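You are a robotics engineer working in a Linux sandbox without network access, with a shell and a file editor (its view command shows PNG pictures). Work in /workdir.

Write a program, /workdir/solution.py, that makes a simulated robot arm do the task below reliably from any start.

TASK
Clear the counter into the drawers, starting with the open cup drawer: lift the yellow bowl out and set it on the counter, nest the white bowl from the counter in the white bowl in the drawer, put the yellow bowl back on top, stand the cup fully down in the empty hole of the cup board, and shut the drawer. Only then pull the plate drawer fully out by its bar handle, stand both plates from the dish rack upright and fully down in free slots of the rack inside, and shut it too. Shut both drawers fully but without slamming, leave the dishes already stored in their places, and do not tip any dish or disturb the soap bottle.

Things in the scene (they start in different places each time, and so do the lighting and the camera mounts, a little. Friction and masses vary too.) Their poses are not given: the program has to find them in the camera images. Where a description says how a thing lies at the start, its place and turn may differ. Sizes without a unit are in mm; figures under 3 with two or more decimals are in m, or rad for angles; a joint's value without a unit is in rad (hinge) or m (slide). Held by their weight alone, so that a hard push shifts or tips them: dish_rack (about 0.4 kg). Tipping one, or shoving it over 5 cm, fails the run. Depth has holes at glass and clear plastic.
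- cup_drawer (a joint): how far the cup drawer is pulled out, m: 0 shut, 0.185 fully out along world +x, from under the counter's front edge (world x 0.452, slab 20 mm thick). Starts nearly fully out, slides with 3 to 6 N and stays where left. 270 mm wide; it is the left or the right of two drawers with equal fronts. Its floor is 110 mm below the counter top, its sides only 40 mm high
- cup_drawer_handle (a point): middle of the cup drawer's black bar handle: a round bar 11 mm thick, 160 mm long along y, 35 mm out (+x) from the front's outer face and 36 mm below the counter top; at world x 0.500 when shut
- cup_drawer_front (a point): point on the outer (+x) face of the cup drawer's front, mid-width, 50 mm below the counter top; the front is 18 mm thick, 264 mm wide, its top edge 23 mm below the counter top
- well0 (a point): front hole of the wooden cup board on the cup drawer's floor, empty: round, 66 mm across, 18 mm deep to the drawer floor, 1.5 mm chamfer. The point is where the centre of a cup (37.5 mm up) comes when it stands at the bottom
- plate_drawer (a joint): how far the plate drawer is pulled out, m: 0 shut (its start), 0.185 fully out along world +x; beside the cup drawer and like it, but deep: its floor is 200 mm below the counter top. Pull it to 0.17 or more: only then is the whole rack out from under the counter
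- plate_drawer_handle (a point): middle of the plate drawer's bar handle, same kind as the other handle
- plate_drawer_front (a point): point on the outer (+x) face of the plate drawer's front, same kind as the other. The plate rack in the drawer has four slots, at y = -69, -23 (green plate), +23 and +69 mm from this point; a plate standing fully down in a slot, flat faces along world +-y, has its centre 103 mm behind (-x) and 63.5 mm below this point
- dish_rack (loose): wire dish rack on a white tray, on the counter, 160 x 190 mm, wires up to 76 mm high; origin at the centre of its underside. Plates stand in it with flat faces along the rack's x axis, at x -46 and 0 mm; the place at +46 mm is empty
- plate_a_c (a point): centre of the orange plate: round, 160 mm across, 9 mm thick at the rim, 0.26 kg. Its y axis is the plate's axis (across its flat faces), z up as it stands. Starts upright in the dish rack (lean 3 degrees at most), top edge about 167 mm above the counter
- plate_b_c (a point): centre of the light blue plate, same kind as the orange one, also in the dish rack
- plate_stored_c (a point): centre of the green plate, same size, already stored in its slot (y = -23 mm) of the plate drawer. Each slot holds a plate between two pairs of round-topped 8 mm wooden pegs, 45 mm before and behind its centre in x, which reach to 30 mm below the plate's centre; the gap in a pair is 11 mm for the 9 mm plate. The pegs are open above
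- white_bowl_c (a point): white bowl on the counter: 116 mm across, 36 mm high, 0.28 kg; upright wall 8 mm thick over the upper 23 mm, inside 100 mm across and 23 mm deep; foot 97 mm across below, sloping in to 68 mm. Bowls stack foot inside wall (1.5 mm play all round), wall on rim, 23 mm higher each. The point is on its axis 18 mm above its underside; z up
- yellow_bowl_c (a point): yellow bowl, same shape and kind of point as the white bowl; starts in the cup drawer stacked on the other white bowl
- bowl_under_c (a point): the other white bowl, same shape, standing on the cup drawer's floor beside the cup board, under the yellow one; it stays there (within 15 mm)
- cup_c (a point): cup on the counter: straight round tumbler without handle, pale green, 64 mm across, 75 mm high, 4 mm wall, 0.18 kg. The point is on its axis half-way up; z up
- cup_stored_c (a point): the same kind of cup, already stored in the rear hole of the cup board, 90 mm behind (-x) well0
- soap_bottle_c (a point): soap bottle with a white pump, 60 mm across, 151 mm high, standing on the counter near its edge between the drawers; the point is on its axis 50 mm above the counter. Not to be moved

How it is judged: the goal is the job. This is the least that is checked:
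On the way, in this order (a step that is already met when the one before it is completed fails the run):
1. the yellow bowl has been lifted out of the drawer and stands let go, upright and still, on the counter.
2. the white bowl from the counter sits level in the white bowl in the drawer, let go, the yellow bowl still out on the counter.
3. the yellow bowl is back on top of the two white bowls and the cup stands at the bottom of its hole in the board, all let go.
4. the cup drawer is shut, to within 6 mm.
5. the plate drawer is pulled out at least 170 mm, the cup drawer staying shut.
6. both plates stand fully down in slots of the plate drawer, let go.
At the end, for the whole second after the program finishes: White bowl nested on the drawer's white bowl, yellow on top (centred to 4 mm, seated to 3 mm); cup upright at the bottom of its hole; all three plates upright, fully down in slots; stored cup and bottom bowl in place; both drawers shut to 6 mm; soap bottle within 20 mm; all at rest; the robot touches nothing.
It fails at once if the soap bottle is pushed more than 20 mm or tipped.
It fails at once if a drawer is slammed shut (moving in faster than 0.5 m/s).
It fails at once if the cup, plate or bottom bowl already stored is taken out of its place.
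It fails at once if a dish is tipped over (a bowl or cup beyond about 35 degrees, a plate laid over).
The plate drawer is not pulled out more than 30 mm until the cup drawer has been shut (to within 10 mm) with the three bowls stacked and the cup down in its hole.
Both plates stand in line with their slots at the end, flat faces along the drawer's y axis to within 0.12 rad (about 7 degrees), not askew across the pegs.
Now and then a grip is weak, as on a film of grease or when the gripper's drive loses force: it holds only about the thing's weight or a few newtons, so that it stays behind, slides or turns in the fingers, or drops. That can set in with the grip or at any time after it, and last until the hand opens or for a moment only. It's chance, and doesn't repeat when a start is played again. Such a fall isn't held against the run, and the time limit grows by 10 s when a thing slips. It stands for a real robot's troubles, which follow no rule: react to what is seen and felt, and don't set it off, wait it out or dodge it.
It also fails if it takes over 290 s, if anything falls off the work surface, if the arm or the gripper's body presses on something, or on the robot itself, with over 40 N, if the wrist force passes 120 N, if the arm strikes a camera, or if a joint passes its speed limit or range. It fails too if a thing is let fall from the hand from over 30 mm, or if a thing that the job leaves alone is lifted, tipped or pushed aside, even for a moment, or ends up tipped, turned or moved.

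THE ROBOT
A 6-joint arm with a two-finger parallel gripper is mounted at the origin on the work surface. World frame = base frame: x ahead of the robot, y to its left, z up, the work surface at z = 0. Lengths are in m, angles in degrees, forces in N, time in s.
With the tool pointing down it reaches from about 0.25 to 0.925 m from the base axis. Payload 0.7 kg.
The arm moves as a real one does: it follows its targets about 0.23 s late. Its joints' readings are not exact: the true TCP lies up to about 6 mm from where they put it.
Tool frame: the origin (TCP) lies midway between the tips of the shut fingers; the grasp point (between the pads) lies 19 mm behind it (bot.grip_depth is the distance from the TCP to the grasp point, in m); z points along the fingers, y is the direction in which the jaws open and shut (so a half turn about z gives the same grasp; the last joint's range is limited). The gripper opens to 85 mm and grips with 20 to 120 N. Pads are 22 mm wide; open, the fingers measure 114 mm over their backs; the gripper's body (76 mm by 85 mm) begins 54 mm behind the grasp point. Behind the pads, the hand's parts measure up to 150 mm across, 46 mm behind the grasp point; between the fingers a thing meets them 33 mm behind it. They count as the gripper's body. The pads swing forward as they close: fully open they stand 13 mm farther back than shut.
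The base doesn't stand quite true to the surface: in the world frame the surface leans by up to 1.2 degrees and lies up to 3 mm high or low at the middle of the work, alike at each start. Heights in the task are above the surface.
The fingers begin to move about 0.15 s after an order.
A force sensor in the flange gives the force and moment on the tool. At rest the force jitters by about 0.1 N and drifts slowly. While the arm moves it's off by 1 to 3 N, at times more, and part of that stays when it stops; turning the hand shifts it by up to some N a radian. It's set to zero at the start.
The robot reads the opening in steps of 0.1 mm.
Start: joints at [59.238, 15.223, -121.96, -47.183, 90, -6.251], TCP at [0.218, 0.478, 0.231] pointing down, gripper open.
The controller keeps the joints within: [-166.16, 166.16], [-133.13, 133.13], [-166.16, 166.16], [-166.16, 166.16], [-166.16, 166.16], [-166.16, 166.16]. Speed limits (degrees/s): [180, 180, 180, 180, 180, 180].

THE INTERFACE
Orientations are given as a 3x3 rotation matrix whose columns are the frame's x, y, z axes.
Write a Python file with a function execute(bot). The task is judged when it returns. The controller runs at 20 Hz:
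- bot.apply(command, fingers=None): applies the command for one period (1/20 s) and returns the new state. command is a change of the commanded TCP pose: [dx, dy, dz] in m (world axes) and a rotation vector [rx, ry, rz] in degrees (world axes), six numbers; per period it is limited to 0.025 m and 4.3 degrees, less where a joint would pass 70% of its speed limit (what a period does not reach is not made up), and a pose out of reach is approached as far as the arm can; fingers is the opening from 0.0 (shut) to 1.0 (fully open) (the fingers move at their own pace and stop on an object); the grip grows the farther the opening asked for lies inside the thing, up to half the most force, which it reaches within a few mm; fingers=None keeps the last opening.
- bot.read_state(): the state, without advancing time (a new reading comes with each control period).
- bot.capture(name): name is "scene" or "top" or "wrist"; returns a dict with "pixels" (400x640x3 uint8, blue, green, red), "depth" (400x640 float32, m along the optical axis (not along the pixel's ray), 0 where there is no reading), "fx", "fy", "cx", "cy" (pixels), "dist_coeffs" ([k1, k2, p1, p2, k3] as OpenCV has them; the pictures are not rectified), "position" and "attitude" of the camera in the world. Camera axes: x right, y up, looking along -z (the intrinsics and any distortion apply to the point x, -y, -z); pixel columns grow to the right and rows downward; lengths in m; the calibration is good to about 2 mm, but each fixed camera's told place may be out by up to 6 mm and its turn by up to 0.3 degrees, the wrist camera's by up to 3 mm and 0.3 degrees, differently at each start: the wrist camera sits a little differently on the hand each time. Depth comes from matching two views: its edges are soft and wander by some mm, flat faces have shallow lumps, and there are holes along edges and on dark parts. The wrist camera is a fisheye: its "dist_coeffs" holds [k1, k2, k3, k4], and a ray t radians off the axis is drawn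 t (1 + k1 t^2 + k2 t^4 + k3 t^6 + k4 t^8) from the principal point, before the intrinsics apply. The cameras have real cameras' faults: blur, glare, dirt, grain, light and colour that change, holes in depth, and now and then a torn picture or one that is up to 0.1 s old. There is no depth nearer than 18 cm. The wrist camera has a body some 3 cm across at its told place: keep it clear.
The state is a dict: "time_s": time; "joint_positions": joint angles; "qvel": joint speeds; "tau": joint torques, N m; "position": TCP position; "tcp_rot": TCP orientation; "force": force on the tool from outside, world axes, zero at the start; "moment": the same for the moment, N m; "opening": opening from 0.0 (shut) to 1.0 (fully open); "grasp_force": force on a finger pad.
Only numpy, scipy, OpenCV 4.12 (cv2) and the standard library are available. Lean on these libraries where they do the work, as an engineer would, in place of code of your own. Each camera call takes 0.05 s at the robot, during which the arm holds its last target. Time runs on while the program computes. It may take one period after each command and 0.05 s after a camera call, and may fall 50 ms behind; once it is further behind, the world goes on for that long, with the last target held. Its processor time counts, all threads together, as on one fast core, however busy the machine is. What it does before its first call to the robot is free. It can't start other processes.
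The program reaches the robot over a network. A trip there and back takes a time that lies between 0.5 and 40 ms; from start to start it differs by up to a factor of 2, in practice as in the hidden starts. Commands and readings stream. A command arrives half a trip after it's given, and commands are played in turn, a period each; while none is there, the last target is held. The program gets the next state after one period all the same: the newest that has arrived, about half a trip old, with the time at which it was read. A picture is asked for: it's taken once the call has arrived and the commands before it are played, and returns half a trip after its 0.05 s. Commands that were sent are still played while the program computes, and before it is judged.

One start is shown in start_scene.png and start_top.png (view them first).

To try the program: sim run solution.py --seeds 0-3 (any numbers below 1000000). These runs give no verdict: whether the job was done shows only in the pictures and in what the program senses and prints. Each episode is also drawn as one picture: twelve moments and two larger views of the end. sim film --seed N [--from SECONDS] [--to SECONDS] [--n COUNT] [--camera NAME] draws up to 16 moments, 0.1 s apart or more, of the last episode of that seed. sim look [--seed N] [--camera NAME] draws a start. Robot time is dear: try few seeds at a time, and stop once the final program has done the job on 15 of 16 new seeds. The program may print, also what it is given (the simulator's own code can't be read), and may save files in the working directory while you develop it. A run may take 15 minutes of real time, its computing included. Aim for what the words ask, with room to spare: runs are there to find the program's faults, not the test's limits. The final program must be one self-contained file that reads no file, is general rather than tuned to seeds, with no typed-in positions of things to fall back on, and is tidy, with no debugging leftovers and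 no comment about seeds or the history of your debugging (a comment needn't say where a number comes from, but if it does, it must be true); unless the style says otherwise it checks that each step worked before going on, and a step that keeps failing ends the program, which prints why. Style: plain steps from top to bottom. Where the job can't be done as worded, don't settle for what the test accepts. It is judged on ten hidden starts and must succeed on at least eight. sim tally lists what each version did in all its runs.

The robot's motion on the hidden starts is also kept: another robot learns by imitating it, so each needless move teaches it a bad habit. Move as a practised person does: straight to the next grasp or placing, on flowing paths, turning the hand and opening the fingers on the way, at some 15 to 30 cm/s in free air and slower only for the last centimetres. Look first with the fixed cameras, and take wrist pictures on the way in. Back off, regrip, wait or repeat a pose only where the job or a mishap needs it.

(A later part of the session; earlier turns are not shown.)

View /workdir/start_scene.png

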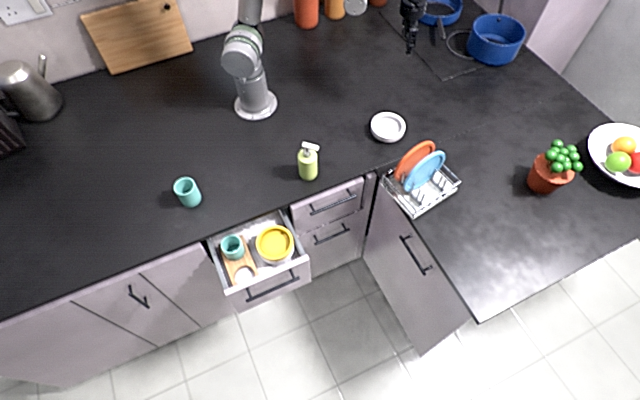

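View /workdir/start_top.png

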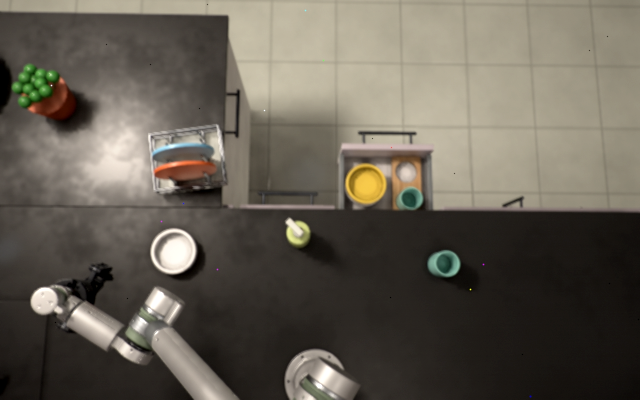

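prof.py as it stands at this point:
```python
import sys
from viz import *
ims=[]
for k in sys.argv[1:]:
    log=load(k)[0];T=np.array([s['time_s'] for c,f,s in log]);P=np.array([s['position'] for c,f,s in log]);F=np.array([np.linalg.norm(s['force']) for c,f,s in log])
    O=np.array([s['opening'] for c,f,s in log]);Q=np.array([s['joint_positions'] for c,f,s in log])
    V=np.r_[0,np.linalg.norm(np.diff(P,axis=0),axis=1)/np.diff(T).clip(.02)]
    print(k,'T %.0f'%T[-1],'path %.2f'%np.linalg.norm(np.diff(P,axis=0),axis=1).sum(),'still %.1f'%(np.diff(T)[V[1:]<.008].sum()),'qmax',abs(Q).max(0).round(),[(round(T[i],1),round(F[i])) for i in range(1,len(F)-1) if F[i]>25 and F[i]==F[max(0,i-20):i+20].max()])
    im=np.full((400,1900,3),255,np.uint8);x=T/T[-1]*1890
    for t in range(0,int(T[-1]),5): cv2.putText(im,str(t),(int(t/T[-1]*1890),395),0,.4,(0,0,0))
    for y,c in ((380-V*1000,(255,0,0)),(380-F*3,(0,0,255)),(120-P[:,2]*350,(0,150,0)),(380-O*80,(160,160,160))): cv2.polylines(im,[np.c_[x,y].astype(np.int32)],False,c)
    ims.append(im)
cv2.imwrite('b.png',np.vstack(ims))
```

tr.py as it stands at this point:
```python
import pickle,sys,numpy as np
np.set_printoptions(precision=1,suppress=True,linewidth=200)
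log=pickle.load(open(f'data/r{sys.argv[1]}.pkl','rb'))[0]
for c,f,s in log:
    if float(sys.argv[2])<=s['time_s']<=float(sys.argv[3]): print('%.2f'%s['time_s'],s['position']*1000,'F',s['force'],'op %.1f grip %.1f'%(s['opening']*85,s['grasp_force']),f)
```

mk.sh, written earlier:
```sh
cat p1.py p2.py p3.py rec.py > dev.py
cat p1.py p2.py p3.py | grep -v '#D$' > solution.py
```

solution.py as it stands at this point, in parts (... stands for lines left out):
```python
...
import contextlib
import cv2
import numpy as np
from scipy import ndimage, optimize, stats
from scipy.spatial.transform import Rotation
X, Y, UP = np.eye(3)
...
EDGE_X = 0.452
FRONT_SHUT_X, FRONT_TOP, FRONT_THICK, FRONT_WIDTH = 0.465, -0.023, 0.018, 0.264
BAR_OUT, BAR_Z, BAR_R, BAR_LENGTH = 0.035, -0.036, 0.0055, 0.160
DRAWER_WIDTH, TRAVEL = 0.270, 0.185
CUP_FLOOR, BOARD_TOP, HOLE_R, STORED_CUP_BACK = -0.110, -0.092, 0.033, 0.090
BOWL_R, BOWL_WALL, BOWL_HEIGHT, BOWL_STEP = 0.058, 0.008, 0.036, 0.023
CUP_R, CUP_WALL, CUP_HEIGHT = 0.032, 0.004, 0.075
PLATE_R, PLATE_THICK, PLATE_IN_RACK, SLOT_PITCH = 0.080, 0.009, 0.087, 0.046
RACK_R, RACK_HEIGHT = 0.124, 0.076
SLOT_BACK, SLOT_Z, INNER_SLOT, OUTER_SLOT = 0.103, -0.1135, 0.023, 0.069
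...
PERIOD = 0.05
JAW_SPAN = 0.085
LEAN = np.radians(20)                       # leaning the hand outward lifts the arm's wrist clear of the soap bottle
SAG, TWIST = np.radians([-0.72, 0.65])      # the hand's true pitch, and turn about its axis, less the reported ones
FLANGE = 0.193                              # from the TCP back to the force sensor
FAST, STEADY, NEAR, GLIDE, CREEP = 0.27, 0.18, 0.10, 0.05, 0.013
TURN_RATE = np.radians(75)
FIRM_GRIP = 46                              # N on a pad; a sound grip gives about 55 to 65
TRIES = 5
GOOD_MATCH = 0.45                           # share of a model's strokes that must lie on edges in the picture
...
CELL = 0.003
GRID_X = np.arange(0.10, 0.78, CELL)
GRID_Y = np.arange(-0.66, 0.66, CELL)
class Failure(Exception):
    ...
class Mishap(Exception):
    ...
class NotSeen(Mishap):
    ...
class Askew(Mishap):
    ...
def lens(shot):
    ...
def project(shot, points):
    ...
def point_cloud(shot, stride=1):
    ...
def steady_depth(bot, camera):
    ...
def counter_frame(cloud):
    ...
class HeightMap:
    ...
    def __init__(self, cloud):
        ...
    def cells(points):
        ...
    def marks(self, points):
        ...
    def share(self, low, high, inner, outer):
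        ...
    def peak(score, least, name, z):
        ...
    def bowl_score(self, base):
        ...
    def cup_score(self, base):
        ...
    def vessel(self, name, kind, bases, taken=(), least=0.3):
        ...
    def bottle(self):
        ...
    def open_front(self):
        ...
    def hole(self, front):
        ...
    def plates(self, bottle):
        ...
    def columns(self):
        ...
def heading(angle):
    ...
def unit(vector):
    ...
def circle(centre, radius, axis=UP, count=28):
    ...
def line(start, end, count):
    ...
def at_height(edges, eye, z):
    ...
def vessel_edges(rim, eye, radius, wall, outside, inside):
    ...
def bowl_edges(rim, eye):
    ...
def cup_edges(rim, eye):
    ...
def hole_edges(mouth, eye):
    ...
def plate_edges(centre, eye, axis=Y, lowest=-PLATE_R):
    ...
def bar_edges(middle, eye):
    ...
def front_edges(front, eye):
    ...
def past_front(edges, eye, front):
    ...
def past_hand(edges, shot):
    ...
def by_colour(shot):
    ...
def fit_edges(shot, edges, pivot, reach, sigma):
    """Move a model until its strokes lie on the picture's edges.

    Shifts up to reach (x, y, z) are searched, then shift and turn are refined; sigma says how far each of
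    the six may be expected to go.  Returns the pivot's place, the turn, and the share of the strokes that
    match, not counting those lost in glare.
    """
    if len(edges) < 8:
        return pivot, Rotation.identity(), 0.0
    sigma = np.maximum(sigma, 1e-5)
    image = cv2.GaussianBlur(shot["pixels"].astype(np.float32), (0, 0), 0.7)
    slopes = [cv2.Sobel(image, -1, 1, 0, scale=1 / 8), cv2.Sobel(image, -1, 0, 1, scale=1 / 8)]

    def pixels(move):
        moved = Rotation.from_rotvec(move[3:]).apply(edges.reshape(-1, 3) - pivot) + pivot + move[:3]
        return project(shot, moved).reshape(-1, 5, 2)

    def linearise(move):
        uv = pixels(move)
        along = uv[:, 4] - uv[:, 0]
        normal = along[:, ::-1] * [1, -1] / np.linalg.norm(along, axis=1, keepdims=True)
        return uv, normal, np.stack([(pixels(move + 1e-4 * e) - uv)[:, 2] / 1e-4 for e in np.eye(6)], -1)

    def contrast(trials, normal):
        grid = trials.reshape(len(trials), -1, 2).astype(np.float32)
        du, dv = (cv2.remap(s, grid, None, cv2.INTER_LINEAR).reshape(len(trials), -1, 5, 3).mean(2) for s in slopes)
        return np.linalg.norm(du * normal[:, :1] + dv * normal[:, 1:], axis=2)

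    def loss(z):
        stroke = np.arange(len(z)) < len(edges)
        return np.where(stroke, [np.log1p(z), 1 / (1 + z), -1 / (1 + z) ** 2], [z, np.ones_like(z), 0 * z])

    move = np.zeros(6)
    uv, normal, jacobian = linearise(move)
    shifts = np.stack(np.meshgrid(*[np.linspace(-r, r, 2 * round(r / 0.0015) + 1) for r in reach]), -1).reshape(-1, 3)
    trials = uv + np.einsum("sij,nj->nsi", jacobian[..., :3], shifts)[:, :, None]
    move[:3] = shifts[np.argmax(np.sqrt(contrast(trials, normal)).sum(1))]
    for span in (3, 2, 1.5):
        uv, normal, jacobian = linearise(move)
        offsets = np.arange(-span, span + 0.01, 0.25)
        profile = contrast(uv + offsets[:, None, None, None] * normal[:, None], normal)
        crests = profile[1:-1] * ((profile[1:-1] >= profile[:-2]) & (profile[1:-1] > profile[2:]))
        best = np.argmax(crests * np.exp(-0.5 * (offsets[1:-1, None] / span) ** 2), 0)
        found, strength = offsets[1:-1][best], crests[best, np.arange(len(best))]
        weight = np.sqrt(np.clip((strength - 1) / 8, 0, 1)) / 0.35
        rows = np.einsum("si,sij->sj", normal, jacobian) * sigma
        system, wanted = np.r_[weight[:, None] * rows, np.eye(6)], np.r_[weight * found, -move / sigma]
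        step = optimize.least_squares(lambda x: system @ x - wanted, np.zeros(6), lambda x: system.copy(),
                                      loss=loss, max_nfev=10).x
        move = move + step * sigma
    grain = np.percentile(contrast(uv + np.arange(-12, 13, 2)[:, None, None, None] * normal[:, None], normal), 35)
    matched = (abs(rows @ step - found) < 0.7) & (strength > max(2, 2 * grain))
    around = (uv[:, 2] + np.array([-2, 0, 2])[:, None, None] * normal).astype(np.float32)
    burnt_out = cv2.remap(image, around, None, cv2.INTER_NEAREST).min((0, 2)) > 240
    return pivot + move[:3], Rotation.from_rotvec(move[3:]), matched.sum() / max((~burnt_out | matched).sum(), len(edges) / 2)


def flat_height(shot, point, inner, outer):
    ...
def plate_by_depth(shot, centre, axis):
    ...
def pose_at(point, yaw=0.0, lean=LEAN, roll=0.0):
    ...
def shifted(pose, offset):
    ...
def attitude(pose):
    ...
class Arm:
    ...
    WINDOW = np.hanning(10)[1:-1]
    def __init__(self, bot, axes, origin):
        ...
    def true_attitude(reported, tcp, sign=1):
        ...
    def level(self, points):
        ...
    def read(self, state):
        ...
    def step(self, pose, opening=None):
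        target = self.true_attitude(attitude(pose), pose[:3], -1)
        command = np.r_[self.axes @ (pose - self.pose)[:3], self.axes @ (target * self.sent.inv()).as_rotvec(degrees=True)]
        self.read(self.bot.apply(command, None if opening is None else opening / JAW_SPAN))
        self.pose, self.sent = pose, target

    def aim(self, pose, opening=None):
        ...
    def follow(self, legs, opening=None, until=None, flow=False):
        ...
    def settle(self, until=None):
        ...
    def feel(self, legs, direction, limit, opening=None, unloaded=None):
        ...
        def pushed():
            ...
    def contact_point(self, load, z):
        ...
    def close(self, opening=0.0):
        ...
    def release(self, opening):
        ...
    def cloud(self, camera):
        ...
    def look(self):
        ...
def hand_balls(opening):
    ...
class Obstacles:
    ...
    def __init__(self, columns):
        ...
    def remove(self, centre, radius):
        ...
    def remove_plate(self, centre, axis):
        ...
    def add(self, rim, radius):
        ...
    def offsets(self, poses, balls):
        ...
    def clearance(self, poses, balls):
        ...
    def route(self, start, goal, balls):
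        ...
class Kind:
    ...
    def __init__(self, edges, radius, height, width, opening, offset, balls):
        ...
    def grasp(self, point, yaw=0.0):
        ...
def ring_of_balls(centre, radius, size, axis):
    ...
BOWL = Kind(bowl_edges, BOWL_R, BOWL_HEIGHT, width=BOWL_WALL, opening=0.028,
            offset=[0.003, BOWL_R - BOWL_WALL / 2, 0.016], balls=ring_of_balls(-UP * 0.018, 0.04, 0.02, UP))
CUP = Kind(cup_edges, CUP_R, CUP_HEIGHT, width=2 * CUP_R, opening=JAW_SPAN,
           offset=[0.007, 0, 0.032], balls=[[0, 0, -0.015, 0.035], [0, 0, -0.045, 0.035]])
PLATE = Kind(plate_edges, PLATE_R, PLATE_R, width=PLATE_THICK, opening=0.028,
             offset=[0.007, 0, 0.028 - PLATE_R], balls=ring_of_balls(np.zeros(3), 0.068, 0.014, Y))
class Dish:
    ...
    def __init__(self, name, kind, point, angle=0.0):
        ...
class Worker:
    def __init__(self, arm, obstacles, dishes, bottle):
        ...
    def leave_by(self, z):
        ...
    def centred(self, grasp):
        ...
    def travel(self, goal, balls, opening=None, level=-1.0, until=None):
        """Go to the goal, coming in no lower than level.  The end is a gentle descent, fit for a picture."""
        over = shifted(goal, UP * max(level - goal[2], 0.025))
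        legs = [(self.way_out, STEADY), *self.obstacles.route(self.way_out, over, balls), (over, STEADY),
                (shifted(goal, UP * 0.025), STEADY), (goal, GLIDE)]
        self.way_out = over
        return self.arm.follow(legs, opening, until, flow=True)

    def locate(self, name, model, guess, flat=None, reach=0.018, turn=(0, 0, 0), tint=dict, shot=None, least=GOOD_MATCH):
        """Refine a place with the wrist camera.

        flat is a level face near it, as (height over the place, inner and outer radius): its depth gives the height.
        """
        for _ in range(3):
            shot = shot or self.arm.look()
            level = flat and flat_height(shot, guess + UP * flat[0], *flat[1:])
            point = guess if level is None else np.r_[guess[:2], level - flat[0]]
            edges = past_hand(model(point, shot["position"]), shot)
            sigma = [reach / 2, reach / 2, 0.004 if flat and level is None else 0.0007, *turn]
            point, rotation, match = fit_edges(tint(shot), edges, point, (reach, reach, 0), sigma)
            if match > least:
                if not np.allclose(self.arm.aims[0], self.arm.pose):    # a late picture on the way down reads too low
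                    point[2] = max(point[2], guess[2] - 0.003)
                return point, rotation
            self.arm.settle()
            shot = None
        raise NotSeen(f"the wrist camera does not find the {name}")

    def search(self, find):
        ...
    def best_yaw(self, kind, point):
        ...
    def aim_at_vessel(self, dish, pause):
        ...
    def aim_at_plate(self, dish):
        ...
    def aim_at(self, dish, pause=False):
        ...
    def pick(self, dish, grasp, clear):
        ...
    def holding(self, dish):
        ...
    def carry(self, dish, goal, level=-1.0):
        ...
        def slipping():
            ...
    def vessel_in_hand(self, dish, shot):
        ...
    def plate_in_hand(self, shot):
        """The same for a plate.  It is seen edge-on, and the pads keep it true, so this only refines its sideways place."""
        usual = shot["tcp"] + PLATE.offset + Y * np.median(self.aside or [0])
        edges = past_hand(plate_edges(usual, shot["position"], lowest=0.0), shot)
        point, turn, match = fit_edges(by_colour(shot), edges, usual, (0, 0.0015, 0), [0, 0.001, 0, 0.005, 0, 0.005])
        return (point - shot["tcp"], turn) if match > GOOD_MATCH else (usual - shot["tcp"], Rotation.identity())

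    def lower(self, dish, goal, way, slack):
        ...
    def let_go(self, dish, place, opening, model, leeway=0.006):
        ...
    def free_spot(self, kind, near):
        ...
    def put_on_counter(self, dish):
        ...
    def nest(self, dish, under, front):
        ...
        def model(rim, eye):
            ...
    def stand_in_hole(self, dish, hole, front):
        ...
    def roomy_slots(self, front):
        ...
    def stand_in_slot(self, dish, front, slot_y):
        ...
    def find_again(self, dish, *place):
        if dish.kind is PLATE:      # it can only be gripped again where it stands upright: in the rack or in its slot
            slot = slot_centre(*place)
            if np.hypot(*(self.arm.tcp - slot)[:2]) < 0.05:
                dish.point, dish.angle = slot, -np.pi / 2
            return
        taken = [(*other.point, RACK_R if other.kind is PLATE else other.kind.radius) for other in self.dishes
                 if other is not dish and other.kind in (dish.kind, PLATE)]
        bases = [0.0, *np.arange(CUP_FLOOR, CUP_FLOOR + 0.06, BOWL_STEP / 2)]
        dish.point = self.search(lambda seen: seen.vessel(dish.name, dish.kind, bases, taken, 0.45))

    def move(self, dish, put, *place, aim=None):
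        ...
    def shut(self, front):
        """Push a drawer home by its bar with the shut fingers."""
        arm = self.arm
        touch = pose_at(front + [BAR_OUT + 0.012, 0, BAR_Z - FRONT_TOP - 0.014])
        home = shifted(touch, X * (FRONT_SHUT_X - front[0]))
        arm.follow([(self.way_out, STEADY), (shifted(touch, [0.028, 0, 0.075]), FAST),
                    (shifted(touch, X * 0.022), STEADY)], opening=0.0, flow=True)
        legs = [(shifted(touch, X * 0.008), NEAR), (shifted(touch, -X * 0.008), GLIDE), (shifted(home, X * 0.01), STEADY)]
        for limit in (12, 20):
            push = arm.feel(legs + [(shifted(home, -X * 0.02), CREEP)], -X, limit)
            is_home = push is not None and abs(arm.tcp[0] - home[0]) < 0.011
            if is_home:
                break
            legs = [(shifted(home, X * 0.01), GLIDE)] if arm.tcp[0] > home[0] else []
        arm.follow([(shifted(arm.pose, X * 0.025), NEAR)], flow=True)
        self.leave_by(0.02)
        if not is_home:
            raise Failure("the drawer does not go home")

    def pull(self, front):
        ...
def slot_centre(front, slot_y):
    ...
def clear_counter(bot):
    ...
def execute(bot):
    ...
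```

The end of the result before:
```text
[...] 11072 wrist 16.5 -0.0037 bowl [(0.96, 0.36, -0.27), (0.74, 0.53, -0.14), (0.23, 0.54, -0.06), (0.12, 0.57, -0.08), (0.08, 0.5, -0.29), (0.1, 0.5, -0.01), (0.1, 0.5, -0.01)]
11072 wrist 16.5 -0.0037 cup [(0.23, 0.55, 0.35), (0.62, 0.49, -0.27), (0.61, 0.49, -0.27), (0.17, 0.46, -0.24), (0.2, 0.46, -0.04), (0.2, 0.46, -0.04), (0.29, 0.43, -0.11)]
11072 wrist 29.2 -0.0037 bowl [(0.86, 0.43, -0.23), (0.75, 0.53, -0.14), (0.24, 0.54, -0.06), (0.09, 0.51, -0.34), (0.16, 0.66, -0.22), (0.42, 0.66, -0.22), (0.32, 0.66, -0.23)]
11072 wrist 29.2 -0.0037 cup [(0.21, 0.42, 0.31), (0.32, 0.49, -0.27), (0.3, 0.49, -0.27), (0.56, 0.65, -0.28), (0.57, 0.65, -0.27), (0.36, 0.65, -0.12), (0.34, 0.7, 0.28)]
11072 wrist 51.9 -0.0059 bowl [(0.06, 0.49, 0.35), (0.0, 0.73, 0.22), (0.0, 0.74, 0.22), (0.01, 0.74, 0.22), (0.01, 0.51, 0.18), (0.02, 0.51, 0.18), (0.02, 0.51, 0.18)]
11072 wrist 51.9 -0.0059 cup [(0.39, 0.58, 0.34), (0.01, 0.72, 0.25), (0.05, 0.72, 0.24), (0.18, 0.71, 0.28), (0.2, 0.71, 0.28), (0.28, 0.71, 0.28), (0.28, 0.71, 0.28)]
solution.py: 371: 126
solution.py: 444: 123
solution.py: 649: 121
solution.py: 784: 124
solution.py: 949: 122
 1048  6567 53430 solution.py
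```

```bash
cd /workdir; python3 - <<'E'
def sub(f,a,b):
    s=open(f).read(); assert s.count(a)==1,(a,s.count(a)); open(f,'w').write(s.replace(a,b))
sub('p3.py','''        bases = [0.0, *np.arange(CUP_FLOOR, CUP_FLOOR + 0.06, BOWL_STEP / 2)]
''','''        in_drawer = [CUP_FLOOR, BOARD_TOP] if dish.kind is CUP else CUP_FLOOR + BOWL_STEP * np.array([1, 1.5, 2, 2.5])
        bases = [0.0, *in_drawer]
''')
sub('p1.py','''    return pivot + move[:3], Rotation.from_rotvec(move[3:]), matched.sum() / max((~burnt_out | matched).sum(), len(edges) / 2)
''','''    counted = max((~burnt_out | matched).sum(), len(edges) / 2)
    return pivot + move[:3], Rotation.from_rotvec(move[3:]), matched.sum() / counted
''')
sub('p2.py','''        command = np.r_[self.axes @ (pose - self.pose)[:3], self.axes @ (target * self.sent.inv()).as_rotvec(degrees=True)]
''','''        turn = (target * self.sent.inv()).as_rotvec(degrees=True)
        command = np.r_[self.axes @ (pose - self.pose)[:3], self.axes @ turn]
''')
sub('p3.py','''        legs = [(shifted(touch, X * 0.008), NEAR), (shifted(touch, -X * 0.008), GLIDE), (shifted(home, X * 0.01), STEADY)]
''','''        legs = [(shifted(touch, X * 0.008), NEAR), (shifted(touch, -X * 0.008), GLIDE),
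                (shifted(home, X * 0.01), STEADY)]
''')
sub('p3.py','''It is seen edge-on, and the pads keep it true, so this only refines its sideways place."""''','''Seen edge-on, and kept true by the pads, it only needs its sideways place."""''')
sub('p3.py','''    def locate(self, name, model, guess, flat=None, reach=0.018, turn=(0, 0, 0), tint=dict, shot=None, least=GOOD_MATCH):
''','''    def locate(self, name, model, guess, flat=None, reach=0.018, turn=(0, 0, 0), tint=dict, shot=None,
               least=GOOD_MATCH):
''')
E
sh mk.sh; awk 'length>120{print FILENAME": "FNR": "length}' solution.py; grep -nE "LOG|DBG|_R\[|seed" solution.py; sim run solution.py --seeds 200-203 > o.txt; cat o.txt; sim tally | tail -2
```

```text
seed 200: ran (78.3 s, 0.15 s of it while the program computed)
  peaks (forces smoothed over 0.04 s; joint_speed as a share of its limit): {'wrist_N': 27.94, 'joint_speed': 0.29}
  printed:
    Done.
seed 201: ran (80.83 s, 0.13 s of it while the program computed)
  peaks (forces smoothed over 0.04 s; joint_speed as a share of its limit): {'wrist_N': 32.69, 'joint_speed': 0.52}
  printed:
    Done.
seed 202: ran (81.21 s, 0.16 s of it while the program computed)
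  peaks (forces smoothed over 0.04 s; joint_speed as a share of its limit): {'wrist_N': 33.01, 'joint_speed': 0.52}
  printed:
    Trying again: the grip on the cup is weak
    Done.
seed 203: ran (82.59 s, 0.15 s of it while the program computed)
  peaks (forces smoothed over 0.04 s; joint_speed as a share of its limit): {'wrist_N': 37.78, 'joint_speed': 0.52}
  printed:
    Done.
seed 200 drawn, picture: /workdir/pics/film_38_200.png
seed 201 drawn, picture: /workdir/pics/film_38_201.png
seed 202 drawn, picture: /workdir/pics/film_38_202.png
seed 203 drawn, picture: /workdir/pics/film_38_203.png
4 run
version 11, dev.py: 3 runs, on seeds 100-102; peak wrist force 34 N, highest fall 0 mm, largest shift of a thing to be left alone 6 mm
version 12, solution.py as it stands: 4 runs, on seeds 200-203; peak wrist force 38 N, highest fall 0 mm, largest shift of a thing to be left alone 6 mm
```

View /workdir/pics/film_38_203.png

```bash
cd /workdir; sim run solution.py --seeds 204-207 > o.txt; cat o.txt; sim tally | tail -1
```

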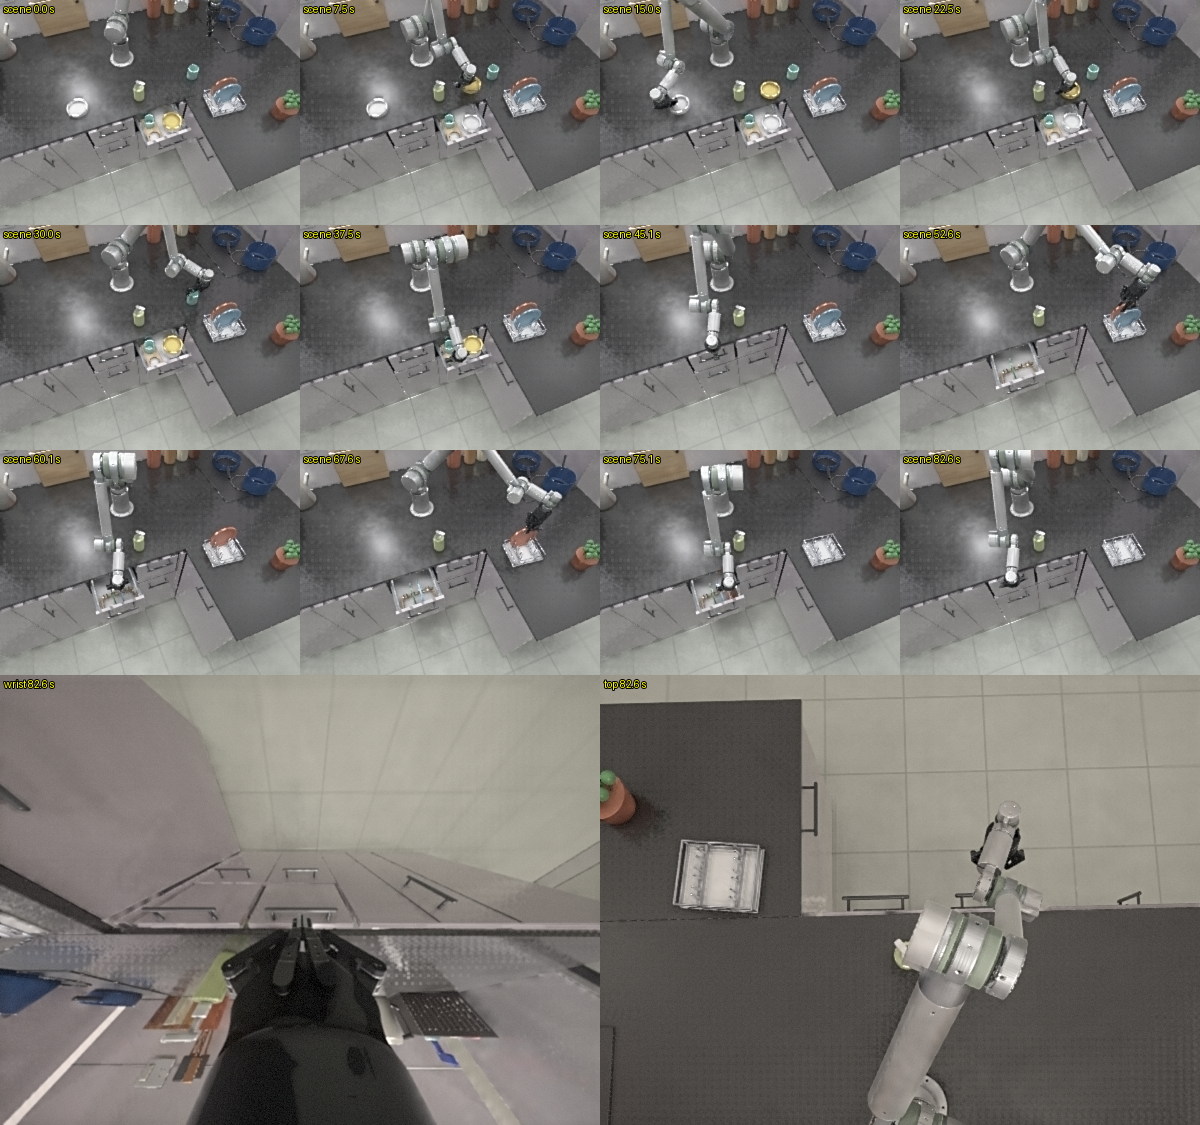

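```text
seed 204: ran (80.77 s, 0.16 s of it while the program computed)
  peaks (forces smoothed over 0.04 s; joint_speed as a share of its limit): {'wrist_N': 35.22, 'joint_speed': 0.52}
  printed:
    Done.
seed 205: ran (77.37 s, 0.17 s of it while the program computed)
  peaks (forces smoothed over 0.04 s; joint_speed as a share of its limit): {'wrist_N': 27.57, 'joint_speed': 0.31}
  printed:
    Done.
seed 206: ran (82.78 s, 0.18 s of it while the program computed)
  peaks (forces smoothed over 0.04 s; joint_speed as a share of its limit): {'wrist_N': 35.77, 'joint_speed': 0.52}
  printed:
    Trying again: the grip on the cup is weak
    Trying again: the grip on the plate is weak
    Done.
seed 207: ran (84.53 s, 0.17 s of it while the program computed)
  peaks (forces smoothed over 0.04 s; joint_speed as a share of its limit): {'wrist_N': 30.23, 'joint_speed': 0.32}
  printed:
    Trying again: the grip on the cup is weak
    Trying again: the grip on the cup is weak
    Trying again: the grip on the cup is weak
    Trying again: the fingers get no firm hold of the cup
    Done.
seed 204 drawn, picture: /workdir/pics/film_42_204.png
seed 205 drawn, picture: /workdir/pics/film_42_205.png
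seed 206 drawn, picture: /workdir/pics/film_42_206.png
seed 207 drawn, picture: /workdir/pics/film_42_207.png
4 run
version 12, solution.py as it stands: 8 runs, on seeds 200-207; peak wrist force 38 N, highest fall 0 mm, largest shift of a thing to be left alone 6 mm
```

```bash
cd /workdir; sim run dev.py --seeds 207,203 > o.txt; grep -E "seed|peaks|Try|Stop|Done|log|aside|cup|closed|yaw" o.txt; python3 prof.py $(grep -oP "log \K\d+" o.txt)
```

View /workdir/b.png

```text
seed 207: ran (78.67 s, 0.41 s of it while the program computed)
  peaks (forces smoothed over 0.04 s; joint_speed as a share of its limit): {'wrist_N': 24.93, 'joint_speed': 0.32}
    6.1 closed 0.0069 61.5424 [ 0.0115 -1.144   0.4478]
    10.3 yaw -0.0 0.07
    13.4 closed 0.0069 61.4743 [-1.0219 -1.9069  1.1413]
    17.9 yaw -2.0 0.07
    21.4 closed 0.0069 57.8784 [-0.4698 -0.8928  1.478 ]
    25.3 yaw -15.0 0.029
    28.3 cup [0.4411 0.3009 0.0681] [ 0.0002 -0.01    0.0015] [-0.1 -0.5  0. ] 0.78
    29.9 closed 0.0618 65.1049 [-2.5662 -2.7867 15.0597]
    33.7 in hand cup [-0.0006  0.0018 -0.0005] [ 0.  -0.2  0. ] 0.76 0.062 48.8402
    37.5 let go cup [ 0.5799 -0.2659 -0.0444] [-0.0015  0.0002 -0.001 ] [0.8 1.2 0. ] 0.64
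    46.1 closed 0.0103 15.6421 [ 0.7674 -0.0213  1.8188]
    52.8 closed 0.0081 60.0682 [-0.7327  2.8762  0.5335]
    64.1 closed 0.0081 59.5173 [-1.968   2.5685  0.9997]
    Done.
    log 77401
seed 203: ran (83.62 s, 0.33 s of it while the program computed)
  peaks (forces smoothed over 0.04 s; joint_speed as a share of its limit): {'wrist_N': 34.43, 'joint_speed': 0.52}
    5.2 closed 0.0075 57.6744 [-1.3265  3.0866  0.8288]
    Trying again: the grip on the yellow bowl is weak
    6.0 closed 0.0075 57.3352 [-0.5809  2.1361  3.4572]
    10.1 yaw -0.0 0.07
    15.0 closed 0.0075 56.83 [-1.398   2.5394  1.8972]
    20.2 yaw 2.0 0.044
    23.8 closed 0.0075 57.6846 [-1.3547  2.9203  2.6655]
    27.5 yaw 2.0 0.059
    30.0 cup [0.3038 0.3735 0.0649] [ 0.0059 -0.0068 -0.0012] [ 0.  -0.2  0. ] 0.91
    31.7 closed 0.0629 62.0827 [-2.5417  1.7681 18.7597]
    34.9 in hand cup [-0.0005 -0.0003 -0.0012] [ 0.2 -1.   0. ] 0.74 0.0627 65.8419
    38.9 let go cup [ 0.5798  0.0144 -0.0437] [ 0.0003 -0.0001 -0.0015] [ 0.8  0.1 -0. ] 0.79
    47.7 closed 0.0103 16.4964 [-0.9407  5.1376  4.5425]
    55.7 closed 0.0082 59.9079 [-0.1062 -1.0976  2.1059]
    68.5 closed 0.0082 59.4368 [ 0.0287 -0.6545  2.6268]
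    Done.
    log 17685
seed 203 drawn, picture: /workdir/pics/film_44_203.png
seed 207 drawn, picture: /workdir/pics/film_44_207.png
77401 T 77 path 8.40 still 10.2 qmax [ 59.  63. 137.  68. 102.  88.] [(np.float64(29.9), 29)]
17685 T 82 path 9.72 still 11.6 qmax [ 59.  64. 139.  67. 102. 114.] [(np.float64(43.6), 28), (np.float64(50.2), 35), (np.float64(80.8), 28)]
```

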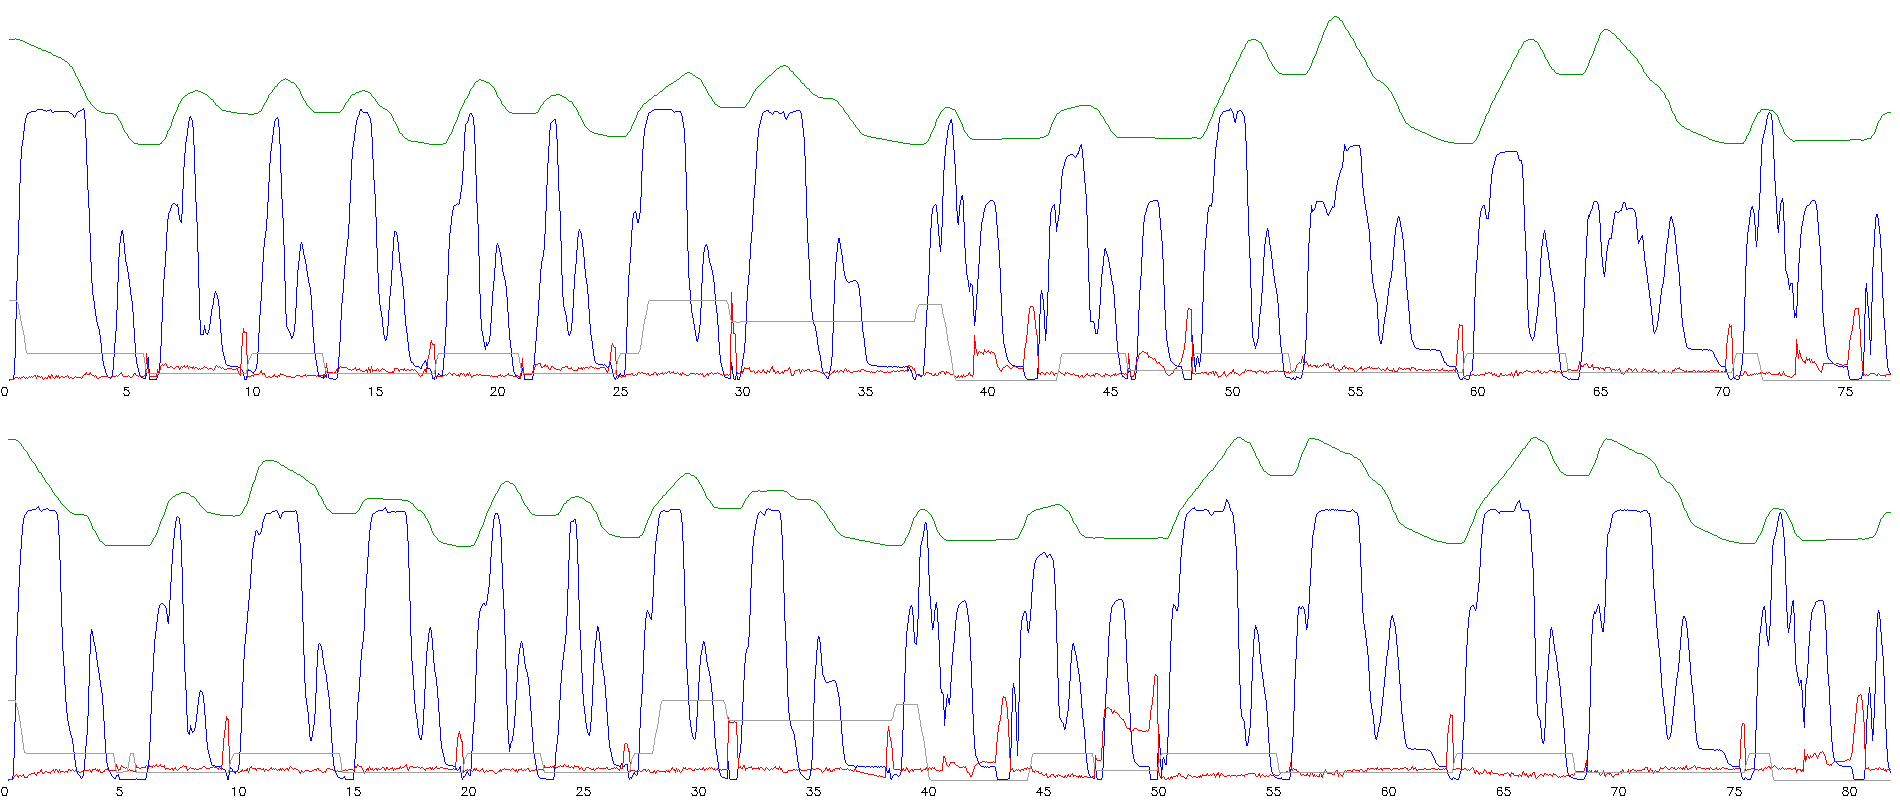

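```bash
cd /workdir; python3 tr.py 77401 29.5 31.2; python3 tr.py 77401 31.2 37.8 | awk 'NR%4==0'; grep -E "lower|pull" o.txt; python3 tr.py 17685 31.3 32.4;  python3 tr.py 17685 4.8 5.8
```

```text
29.52 [433.9 301.5  36. ] F [-1.2 -1.1  0.2] op 85.0 grip 0.0 None
29.57 [434.  301.4  35.9] F [-1.3 -1.2 -0. ] op 85.0 grip 0.0 0.0
29.62 [434.  301.3  35.7] F [-1.  -1.3  0.3] op 85.0 grip 0.0 0.0
29.68 [434.  301.3  35.6] F [-1.1 -1.3  0.3] op 85.0 grip 0.0 0.0
29.73 [434.  301.3  35.6] F [-1.1 -1.   0.3] op 79.4 grip 0.0 0.0
29.77 [434.  301.2  35.5] F [-1.1 -1.3 -0.1] op 72.8 grip 0.0 0.0
29.82 [434.  301.2  35.4] F [-1.1 -1.1  0.1] op 65.9 grip 0.0 0.0
29.88 [434.7 301.5  35.8] F [-4.4 -3.8 28.6] op 61.8 grip 66.9 0.0
29.93 [434.8 301.5  35.8] F [-2.6 -2.6 15.1] op 61.8 grip 65.1 0.0
29.98 [434.8 301.5  35.8] F [-2.6 -2.4 14.9] op 61.8 grip 65.1 None
30.02 [434.8 301.5  35.8] F [-2.7 -2.5 14.8] op 61.8 grip 65.1 None
30.07 [434.6 301.4  35.6] F [-1.6 -2.2  1.2] op 61.6 grip 68.5 None
30.12 [434.6 301.4  35.6] F [-1.1 -1.8 -0.6] op 61.6 grip 68.3 None
30.18 [434.6 301.4  35.6] F [-1.2 -1.8 -0.6] op 61.6 grip 68.3 None
30.23 [434.5 301.3  35.5] F [-1.  -1.8  0.7] op 61.8 grip 55.3 None
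30.27 [434.1 301.2  35.4] F [ 0.6 -1.   3.6] op 62.0 grip 49.9 None
30.32 [433.2 300.7  35.5] F [-0.5 -1.5 -1.5] op 62.0 grip 49.1 None
30.38 [432.1 300.2  36.3] F [-0.7 -2.2 -3.5] op 62.0 grip 48.8 None
30.43 [431.6 300.   38.4] F [-0.9 -1.6 -3.4] op 62.0 grip 48.8 None
30.48 [431.2 299.9  41.8] F [-0.8 -1.6 -3.4] op 62.0 grip 48.8 None
30.52 [430.7 299.6  46.2] F [-0.1 -2.3 -3.1] op 62.0 grip 48.8 None
30.57 [430.4 299.3  51.7] F [-1.1 -1.9 -3.5] op 62.0 grip 48.8 None
30.62 [431.  298.5  58.2] F [-0.9 -1.1 -2.4] op 62.0 grip 48.8 None
30.68 [432.  296.3  64.9] F [-0.3 -0.9 -2.7] op 62.0 grip 48.8 None
30.73 [433.3 292.3  71.4] F [-1.4 -0.7 -2.4] op 62.0 grip 48.9 None
30.77 [435.6 286.6  77.6] F [-1.6 -0.4 -2.9] op 62.0 grip 48.9 None
30.82 [438.7 279.1  83.6] F [ 0.1 -0.2 -2.1] op 62.0 grip 48.9 None
30.88 [441.3 269.7  88.6] F [-1.  -0.8 -2.2] op 62.0 grip 48.9 None
30.93 [443.3 258.8  92.8] F [-1.1 -0.9 -2.3] op 62.0 grip 48.9 None
30.98 [445.1 247.1  96.6] F [-1.9 -0.8 -2.4] op 62.0 grip 48.9 None
31.02 [447.1 234.9 100.2] F [-0.6 -0.3 -2.4] op 62.0 grip 48.9 None
31.07 [449.2 222.4 103.8] F [-0.3 -1.1 -2.2] op 62.0 grip 48.9 None
31.12 [451.3 209.8 107.3] F [-0.7 -1.  -2.6] op 62.0 grip 48.9 None
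31.18 [453.4 197.  110.8] F [-1.5 -1.3 -2.7] op 62.0 grip 48.9 None
31.38 [461.3 145.5 124.3] F [-0.7 -1.5 -2.3] op 62.0 grip 48.9 None
31.57 [465.8  93.7 136. ] F [-0.3 -1.5 -2.5] op 62.0 grip 48.8 None
31.77 [474.5  42.3 148.4] F [-0.1 -1.6 -2.3] op 62.0 grip 48.8 None
31.98 [483.4  -9.9 155.3] F [ 0.2 -1.8 -1.2] op 62.0 grip 48.8 None
32.17 [490.9 -61.4 149.1] F [-0.4 -2.1 -2.7] op 62.0 grip 48.8 None
32.38 [ 499.1 -112.4  135. ] F [-0.3 -1.3 -1. ] op 62.0 grip 48.8 None
32.58 [ 507.4 -163.2  119.6] F [-0.7 -1.6 -3. ] op 62.0 grip 48.8 None
32.77 [ 515.5 -213.2  104.1] F [-0.4 -1.6 -3.2] op 62.0 grip 48.8 None
32.98 [ 521.1 -248.4   89.5] F [-0.5 -2.6 -2.2] op 62.0 grip 48.8 None
33.17 [ 523.2 -258.4   76.4] F [-0.5 -2.  -2.1] op 62.0 grip 48.8 None
33.38 [ 524.2 -260.4   66.8] F [ 0.1 -0.8 -2.6] op 62.0 grip 48.8 None
33.58 [ 524.7 -261.2   62.9] F [-0.2 -1.1 -2. ] op 62.0 grip 48.8 None
33.83 [ 524.8 -261.5   62.2] F [-0.1 -1.2 -1.9] op 62.0 grip 48.8 None
34.02 [ 528.2 -263.3   59. ] F [-1.  -1.6 -1.7] op 62.0 grip 48.8 None
34.23 [ 548.7 -268.3   48.7] F [ 0.  -1.4 -2.2] op 62.0 grip 48.8 None
34.42 [ 567.1 -269.7   31.8] F [-0.3 -1.8 -1.9] op 62.0 grip 48.8 None
34.62 [ 572.7 -268.2   12.4] F [ 0.1 -1.8 -2.5] op 62.0 grip 48.8 None
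34.83 [ 574.3 -268.    -7.2] F [-0.4 -1.5 -2.4] op 62.0 grip 48.8 None
35.02 [ 574.7 -268.1  -26.8] F [-0.8 -1.5 -2.6] op 62.0 grip 48.8 None
35.23 [ 574.6 -268.   -41.2] F [-0.6 -2.4 -2.5] op 62.0 grip 48.8 None
35.42 [ 575.  -268.2  -46.5] F [ 0.1 -1.3 -2.5] op 62.0 grip 48.8 None
35.62 [ 575.1 -268.2  -49.4] F [-0.2 -1.3 -2.1] op 62.0 grip 48.8 None
35.83 [ 575.  -268.2  -52.2] F [-0.4 -1.5 -2.6] op 62.0 grip 48.8 None
36.02 [ 575.  -268.2  -54.9] F [-0.6 -1.5 -2.1] op 62.0 grip 48.8 None
36.23 [ 575.  -268.2  -57.5] F [-0.1 -1.3 -2.4] op 62.0 grip 48.8 None
36.42 [ 575.  -268.2  -60.1] F [-0.5 -1.6 -2.3] op 62.0 grip 48.8 None
36.62 [ 575.  -268.2  -62.7] F [-0.4 -1.  -2.8] op 62.0 grip 48.8 None
36.83 [ 575.  -268.2  -65.3] F [-0.3 -1.8 -2.7] op 62.0 grip 48.8 None
37.02 [ 575.  -268.2  -67.9] F [ 0.2 -1.7 -2.3] op 62.0 grip 48.8 None
37.23 [ 576.2 -268.8  -69.2] F [ 0.7 -0.6  4.5] op 62.0 grip 50.2 0.9411764705882353
37.42 [ 576.  -268.7  -69.4] F [ 0.  -1.7  0. ] op 74.5 grip 0.0 0.9411764705882353
37.68 [ 575.1 -268.3  -69.4] F [ 0.1 -1.6 -1.1] op 80.0 grip 0.0 None
    9.9 lower [ 0.0009 -0.0005 -0.0016] [-1.9411  0.2755 12.1435]
    17.6 lower [ 0.0012 -0.0003 -0.0036] [-3.2717  0.185   9.4578]
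    25.0 lower [ 0.0007 -0.0002 -0.002 ] [-1.9033  0.4295 10.7637]
    37.2 lower [ 0.0014  0.0001 -0.0001] [-0.9069  0.7651  7.2375]
    48.5 pull [-0.0063  0.0013  0.    ] [-13.1849  -0.0572  12.4221]
    59.5 lower [0.0004 0.0003 0.0012] [-4.1137 -0.2967 12.6439]
    70.5 lower [0.0004 0.0004 0.0028] [-4.2937 -0.2877 12.4464]
    9.8 lower [ 0.0012  0.0005 -0.0007] [-2.32   -2.5249 14.3307]
    19.9 lower [ 0.0016  0.0005 -0.0011] [-3.3334 -2.6682 15.0759]
    27.2 lower [ 0.0013  0.0002 -0.0007] [-3.5688 -1.8876 11.8869]
    38.6 lower [ 0.0012  0.0004 -0.0011] [-4.796   2.8713 14.1849]
    50.2 pull [-0.0041  0.0002  0.0004] [-13.0412   2.1971  11.5133]
    63.0 lower [0.0005 0.0002 0.001 ] [-5.1787  1.1074 13.9328]
    75.7 lower [0.0005 0.0002 0.0005] [-2.8502  0.2199 10.0152]
31.31 [296.8 374.4  33.3] F [-0.6  3.2  0.8] op 85.0 grip 0.0 None
31.36 [296.9 374.3  33.2] F [-0.9  3.   0.7] op 85.0 grip 0.0 0.0
31.41 [296.9 374.2  33.1] F [-1.2  3.2  0.6] op 85.0 grip 0.0 0.0
31.46 [297.  374.2  33. ] F [-0.9  3.2  0.7] op 85.0 grip 0.0 0.0
31.51 [297.  374.1  32.9] F [-1.   3.2  0.7] op 79.4 grip 0.0 0.0
31.56 [297.  374.1  32.9] F [-1.2  3.2  0.6] op 72.8 grip 0.0 0.0
31.61 [297.  374.1  32.8] F [-1.4  3.4  0.8] op 65.9 grip 0.0 0.0
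31.66 [297.7 374.5  33.2] F [-4.   1.1 20.5] op 62.9 grip 61.7 0.0
31.71 [297.8 374.6  33.3] F [-2.6  1.9 18.7] op 62.9 grip 62.1 0.0
31.76 [297.8 374.6  33.3] F [-2.6  1.8 19. ] op 62.9 grip 62.1 None
31.81 [297.7 374.6  33.2] F [-2.6  1.7 19. ] op 62.9 grip 62.1 None
31.86 [297.8 374.6  33.2] F [-2.7  1.8 19. ] op 62.9 grip 62.1 None
31.91 [297.7 374.6  33.2] F [-2.8  1.6 19.1] op 62.9 grip 62.1 None
31.96 [297.7 374.6  33.2] F [-2.7  1.8 19.1] op 62.9 grip 62.1 None
32.01 [297.7 374.6  33.2] F [-2.5  1.7 19. ] op 62.9 grip 62.1 None
32.06 [297.7 374.5  33.3] F [0.3 4.4 9.8] op 62.7 grip 63.3 None
32.11 [296.9 373.9  33.4] F [-1.   3.6 -0.2] op 62.7 grip 65.6 None
32.16 [295.9 373.   34. ] F [-1.5  3.6 -2. ] op 62.7 grip 65.8 None
32.21 [295.3 372.5  35.9] F [-1.3  2.7 -2.3] op 62.7 grip 65.8 None
32.26 [294.8 372.1  39.2] F [-0.8  3.1 -1.9] op 62.7 grip 65.8 None
32.31 [294.3 371.6  43.6] F [-0.   4.1 -2.2] op 62.7 grip 65.8 None
32.36 [294.  371.2  49.1] F [-0.5  4.2 -2.1] op 62.7 grip 65.8 None
4.83 [528.6  86.1 -73.8] F [-1.1  2.7  1. ] op 28.0 grip 0.0 0.0
4.88 [528.8  86.1 -73.9] F [-1.1  2.6  1. ] op 28.0 grip 0.0 0.0
4.93 [528.9  86.1 -73.9] F [-1.2  2.8  1. ] op 28.0 grip 0.0 0.0
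4.98 [529.   86.1 -74. ] F [-1.2  2.9  0.8] op 22.1 grip 0.0 0.0
5.03 [529.   86.1 -74. ] F [-0.9  2.9  0.8] op 14.8 grip 0.0 0.0
5.08 [529.   85.8 -74. ] F [-2.9  2.6  3.2] op 7.8 grip 51.5 0.0
5.13 [529.3  85.8 -74. ] F [-1.2  2.9  0.9] op 7.5 grip 57.6 0.0
5.18 [529.3  85.8 -74. ] F [-1.3  3.1  0.8] op 7.5 grip 57.7 0.0
5.23 [529.3  85.8 -74. ] F [-1.2  3.2  1. ] op 7.5 grip 57.7 None
5.28 [529.3  85.8 -74. ] F [-1.7  2.4  3.8] op 7.5 grip 59.2 None
5.33 [529.3  85.8 -74. ] F [-1.5  3.7  2. ] op 8.3 grip 31.4 None
5.38 [529.3  85.8 -74. ] F [-1.6  3.1  2. ] op 9.3 grip 10.3 None
5.43 [529.3  85.8 -74. ] F [-1.7  3.1  1.6] op 9.4 grip 8.0 0.32941176470588235
5.48 [529.3  85.8 -74. ] F [-1.5  3.5  1.6] op 9.4 grip 7.7 0.32941176470588235
5.53 [529.3  85.8 -74. ] F [-1.5  3.2  1.5] op 9.4 grip 7.7 0.32941176470588235
5.58 [529.3  85.8 -74. ] F [-0.9  2.8  0.7] op 15.3 grip 0.0 0.32941176470588235
5.63 [529.3  85.8 -74. ] F [-1.2  3.   1. ] op 22.7 grip 0.0 0.32941176470588235
5.68 [529.3  85.9 -74. ] F [-1.1  2.8  1. ] op 27.7 grip 0.0 0.0
5.73 [529.3  85.9 -74. ] F [-1.2  2.8  1. ] op 28.0 grip 0.0 0.0
5.78 [529.3  85.9 -74. ] F [-1.1  2.7  0.8] op 28.0 grip 0.0 0.0
```

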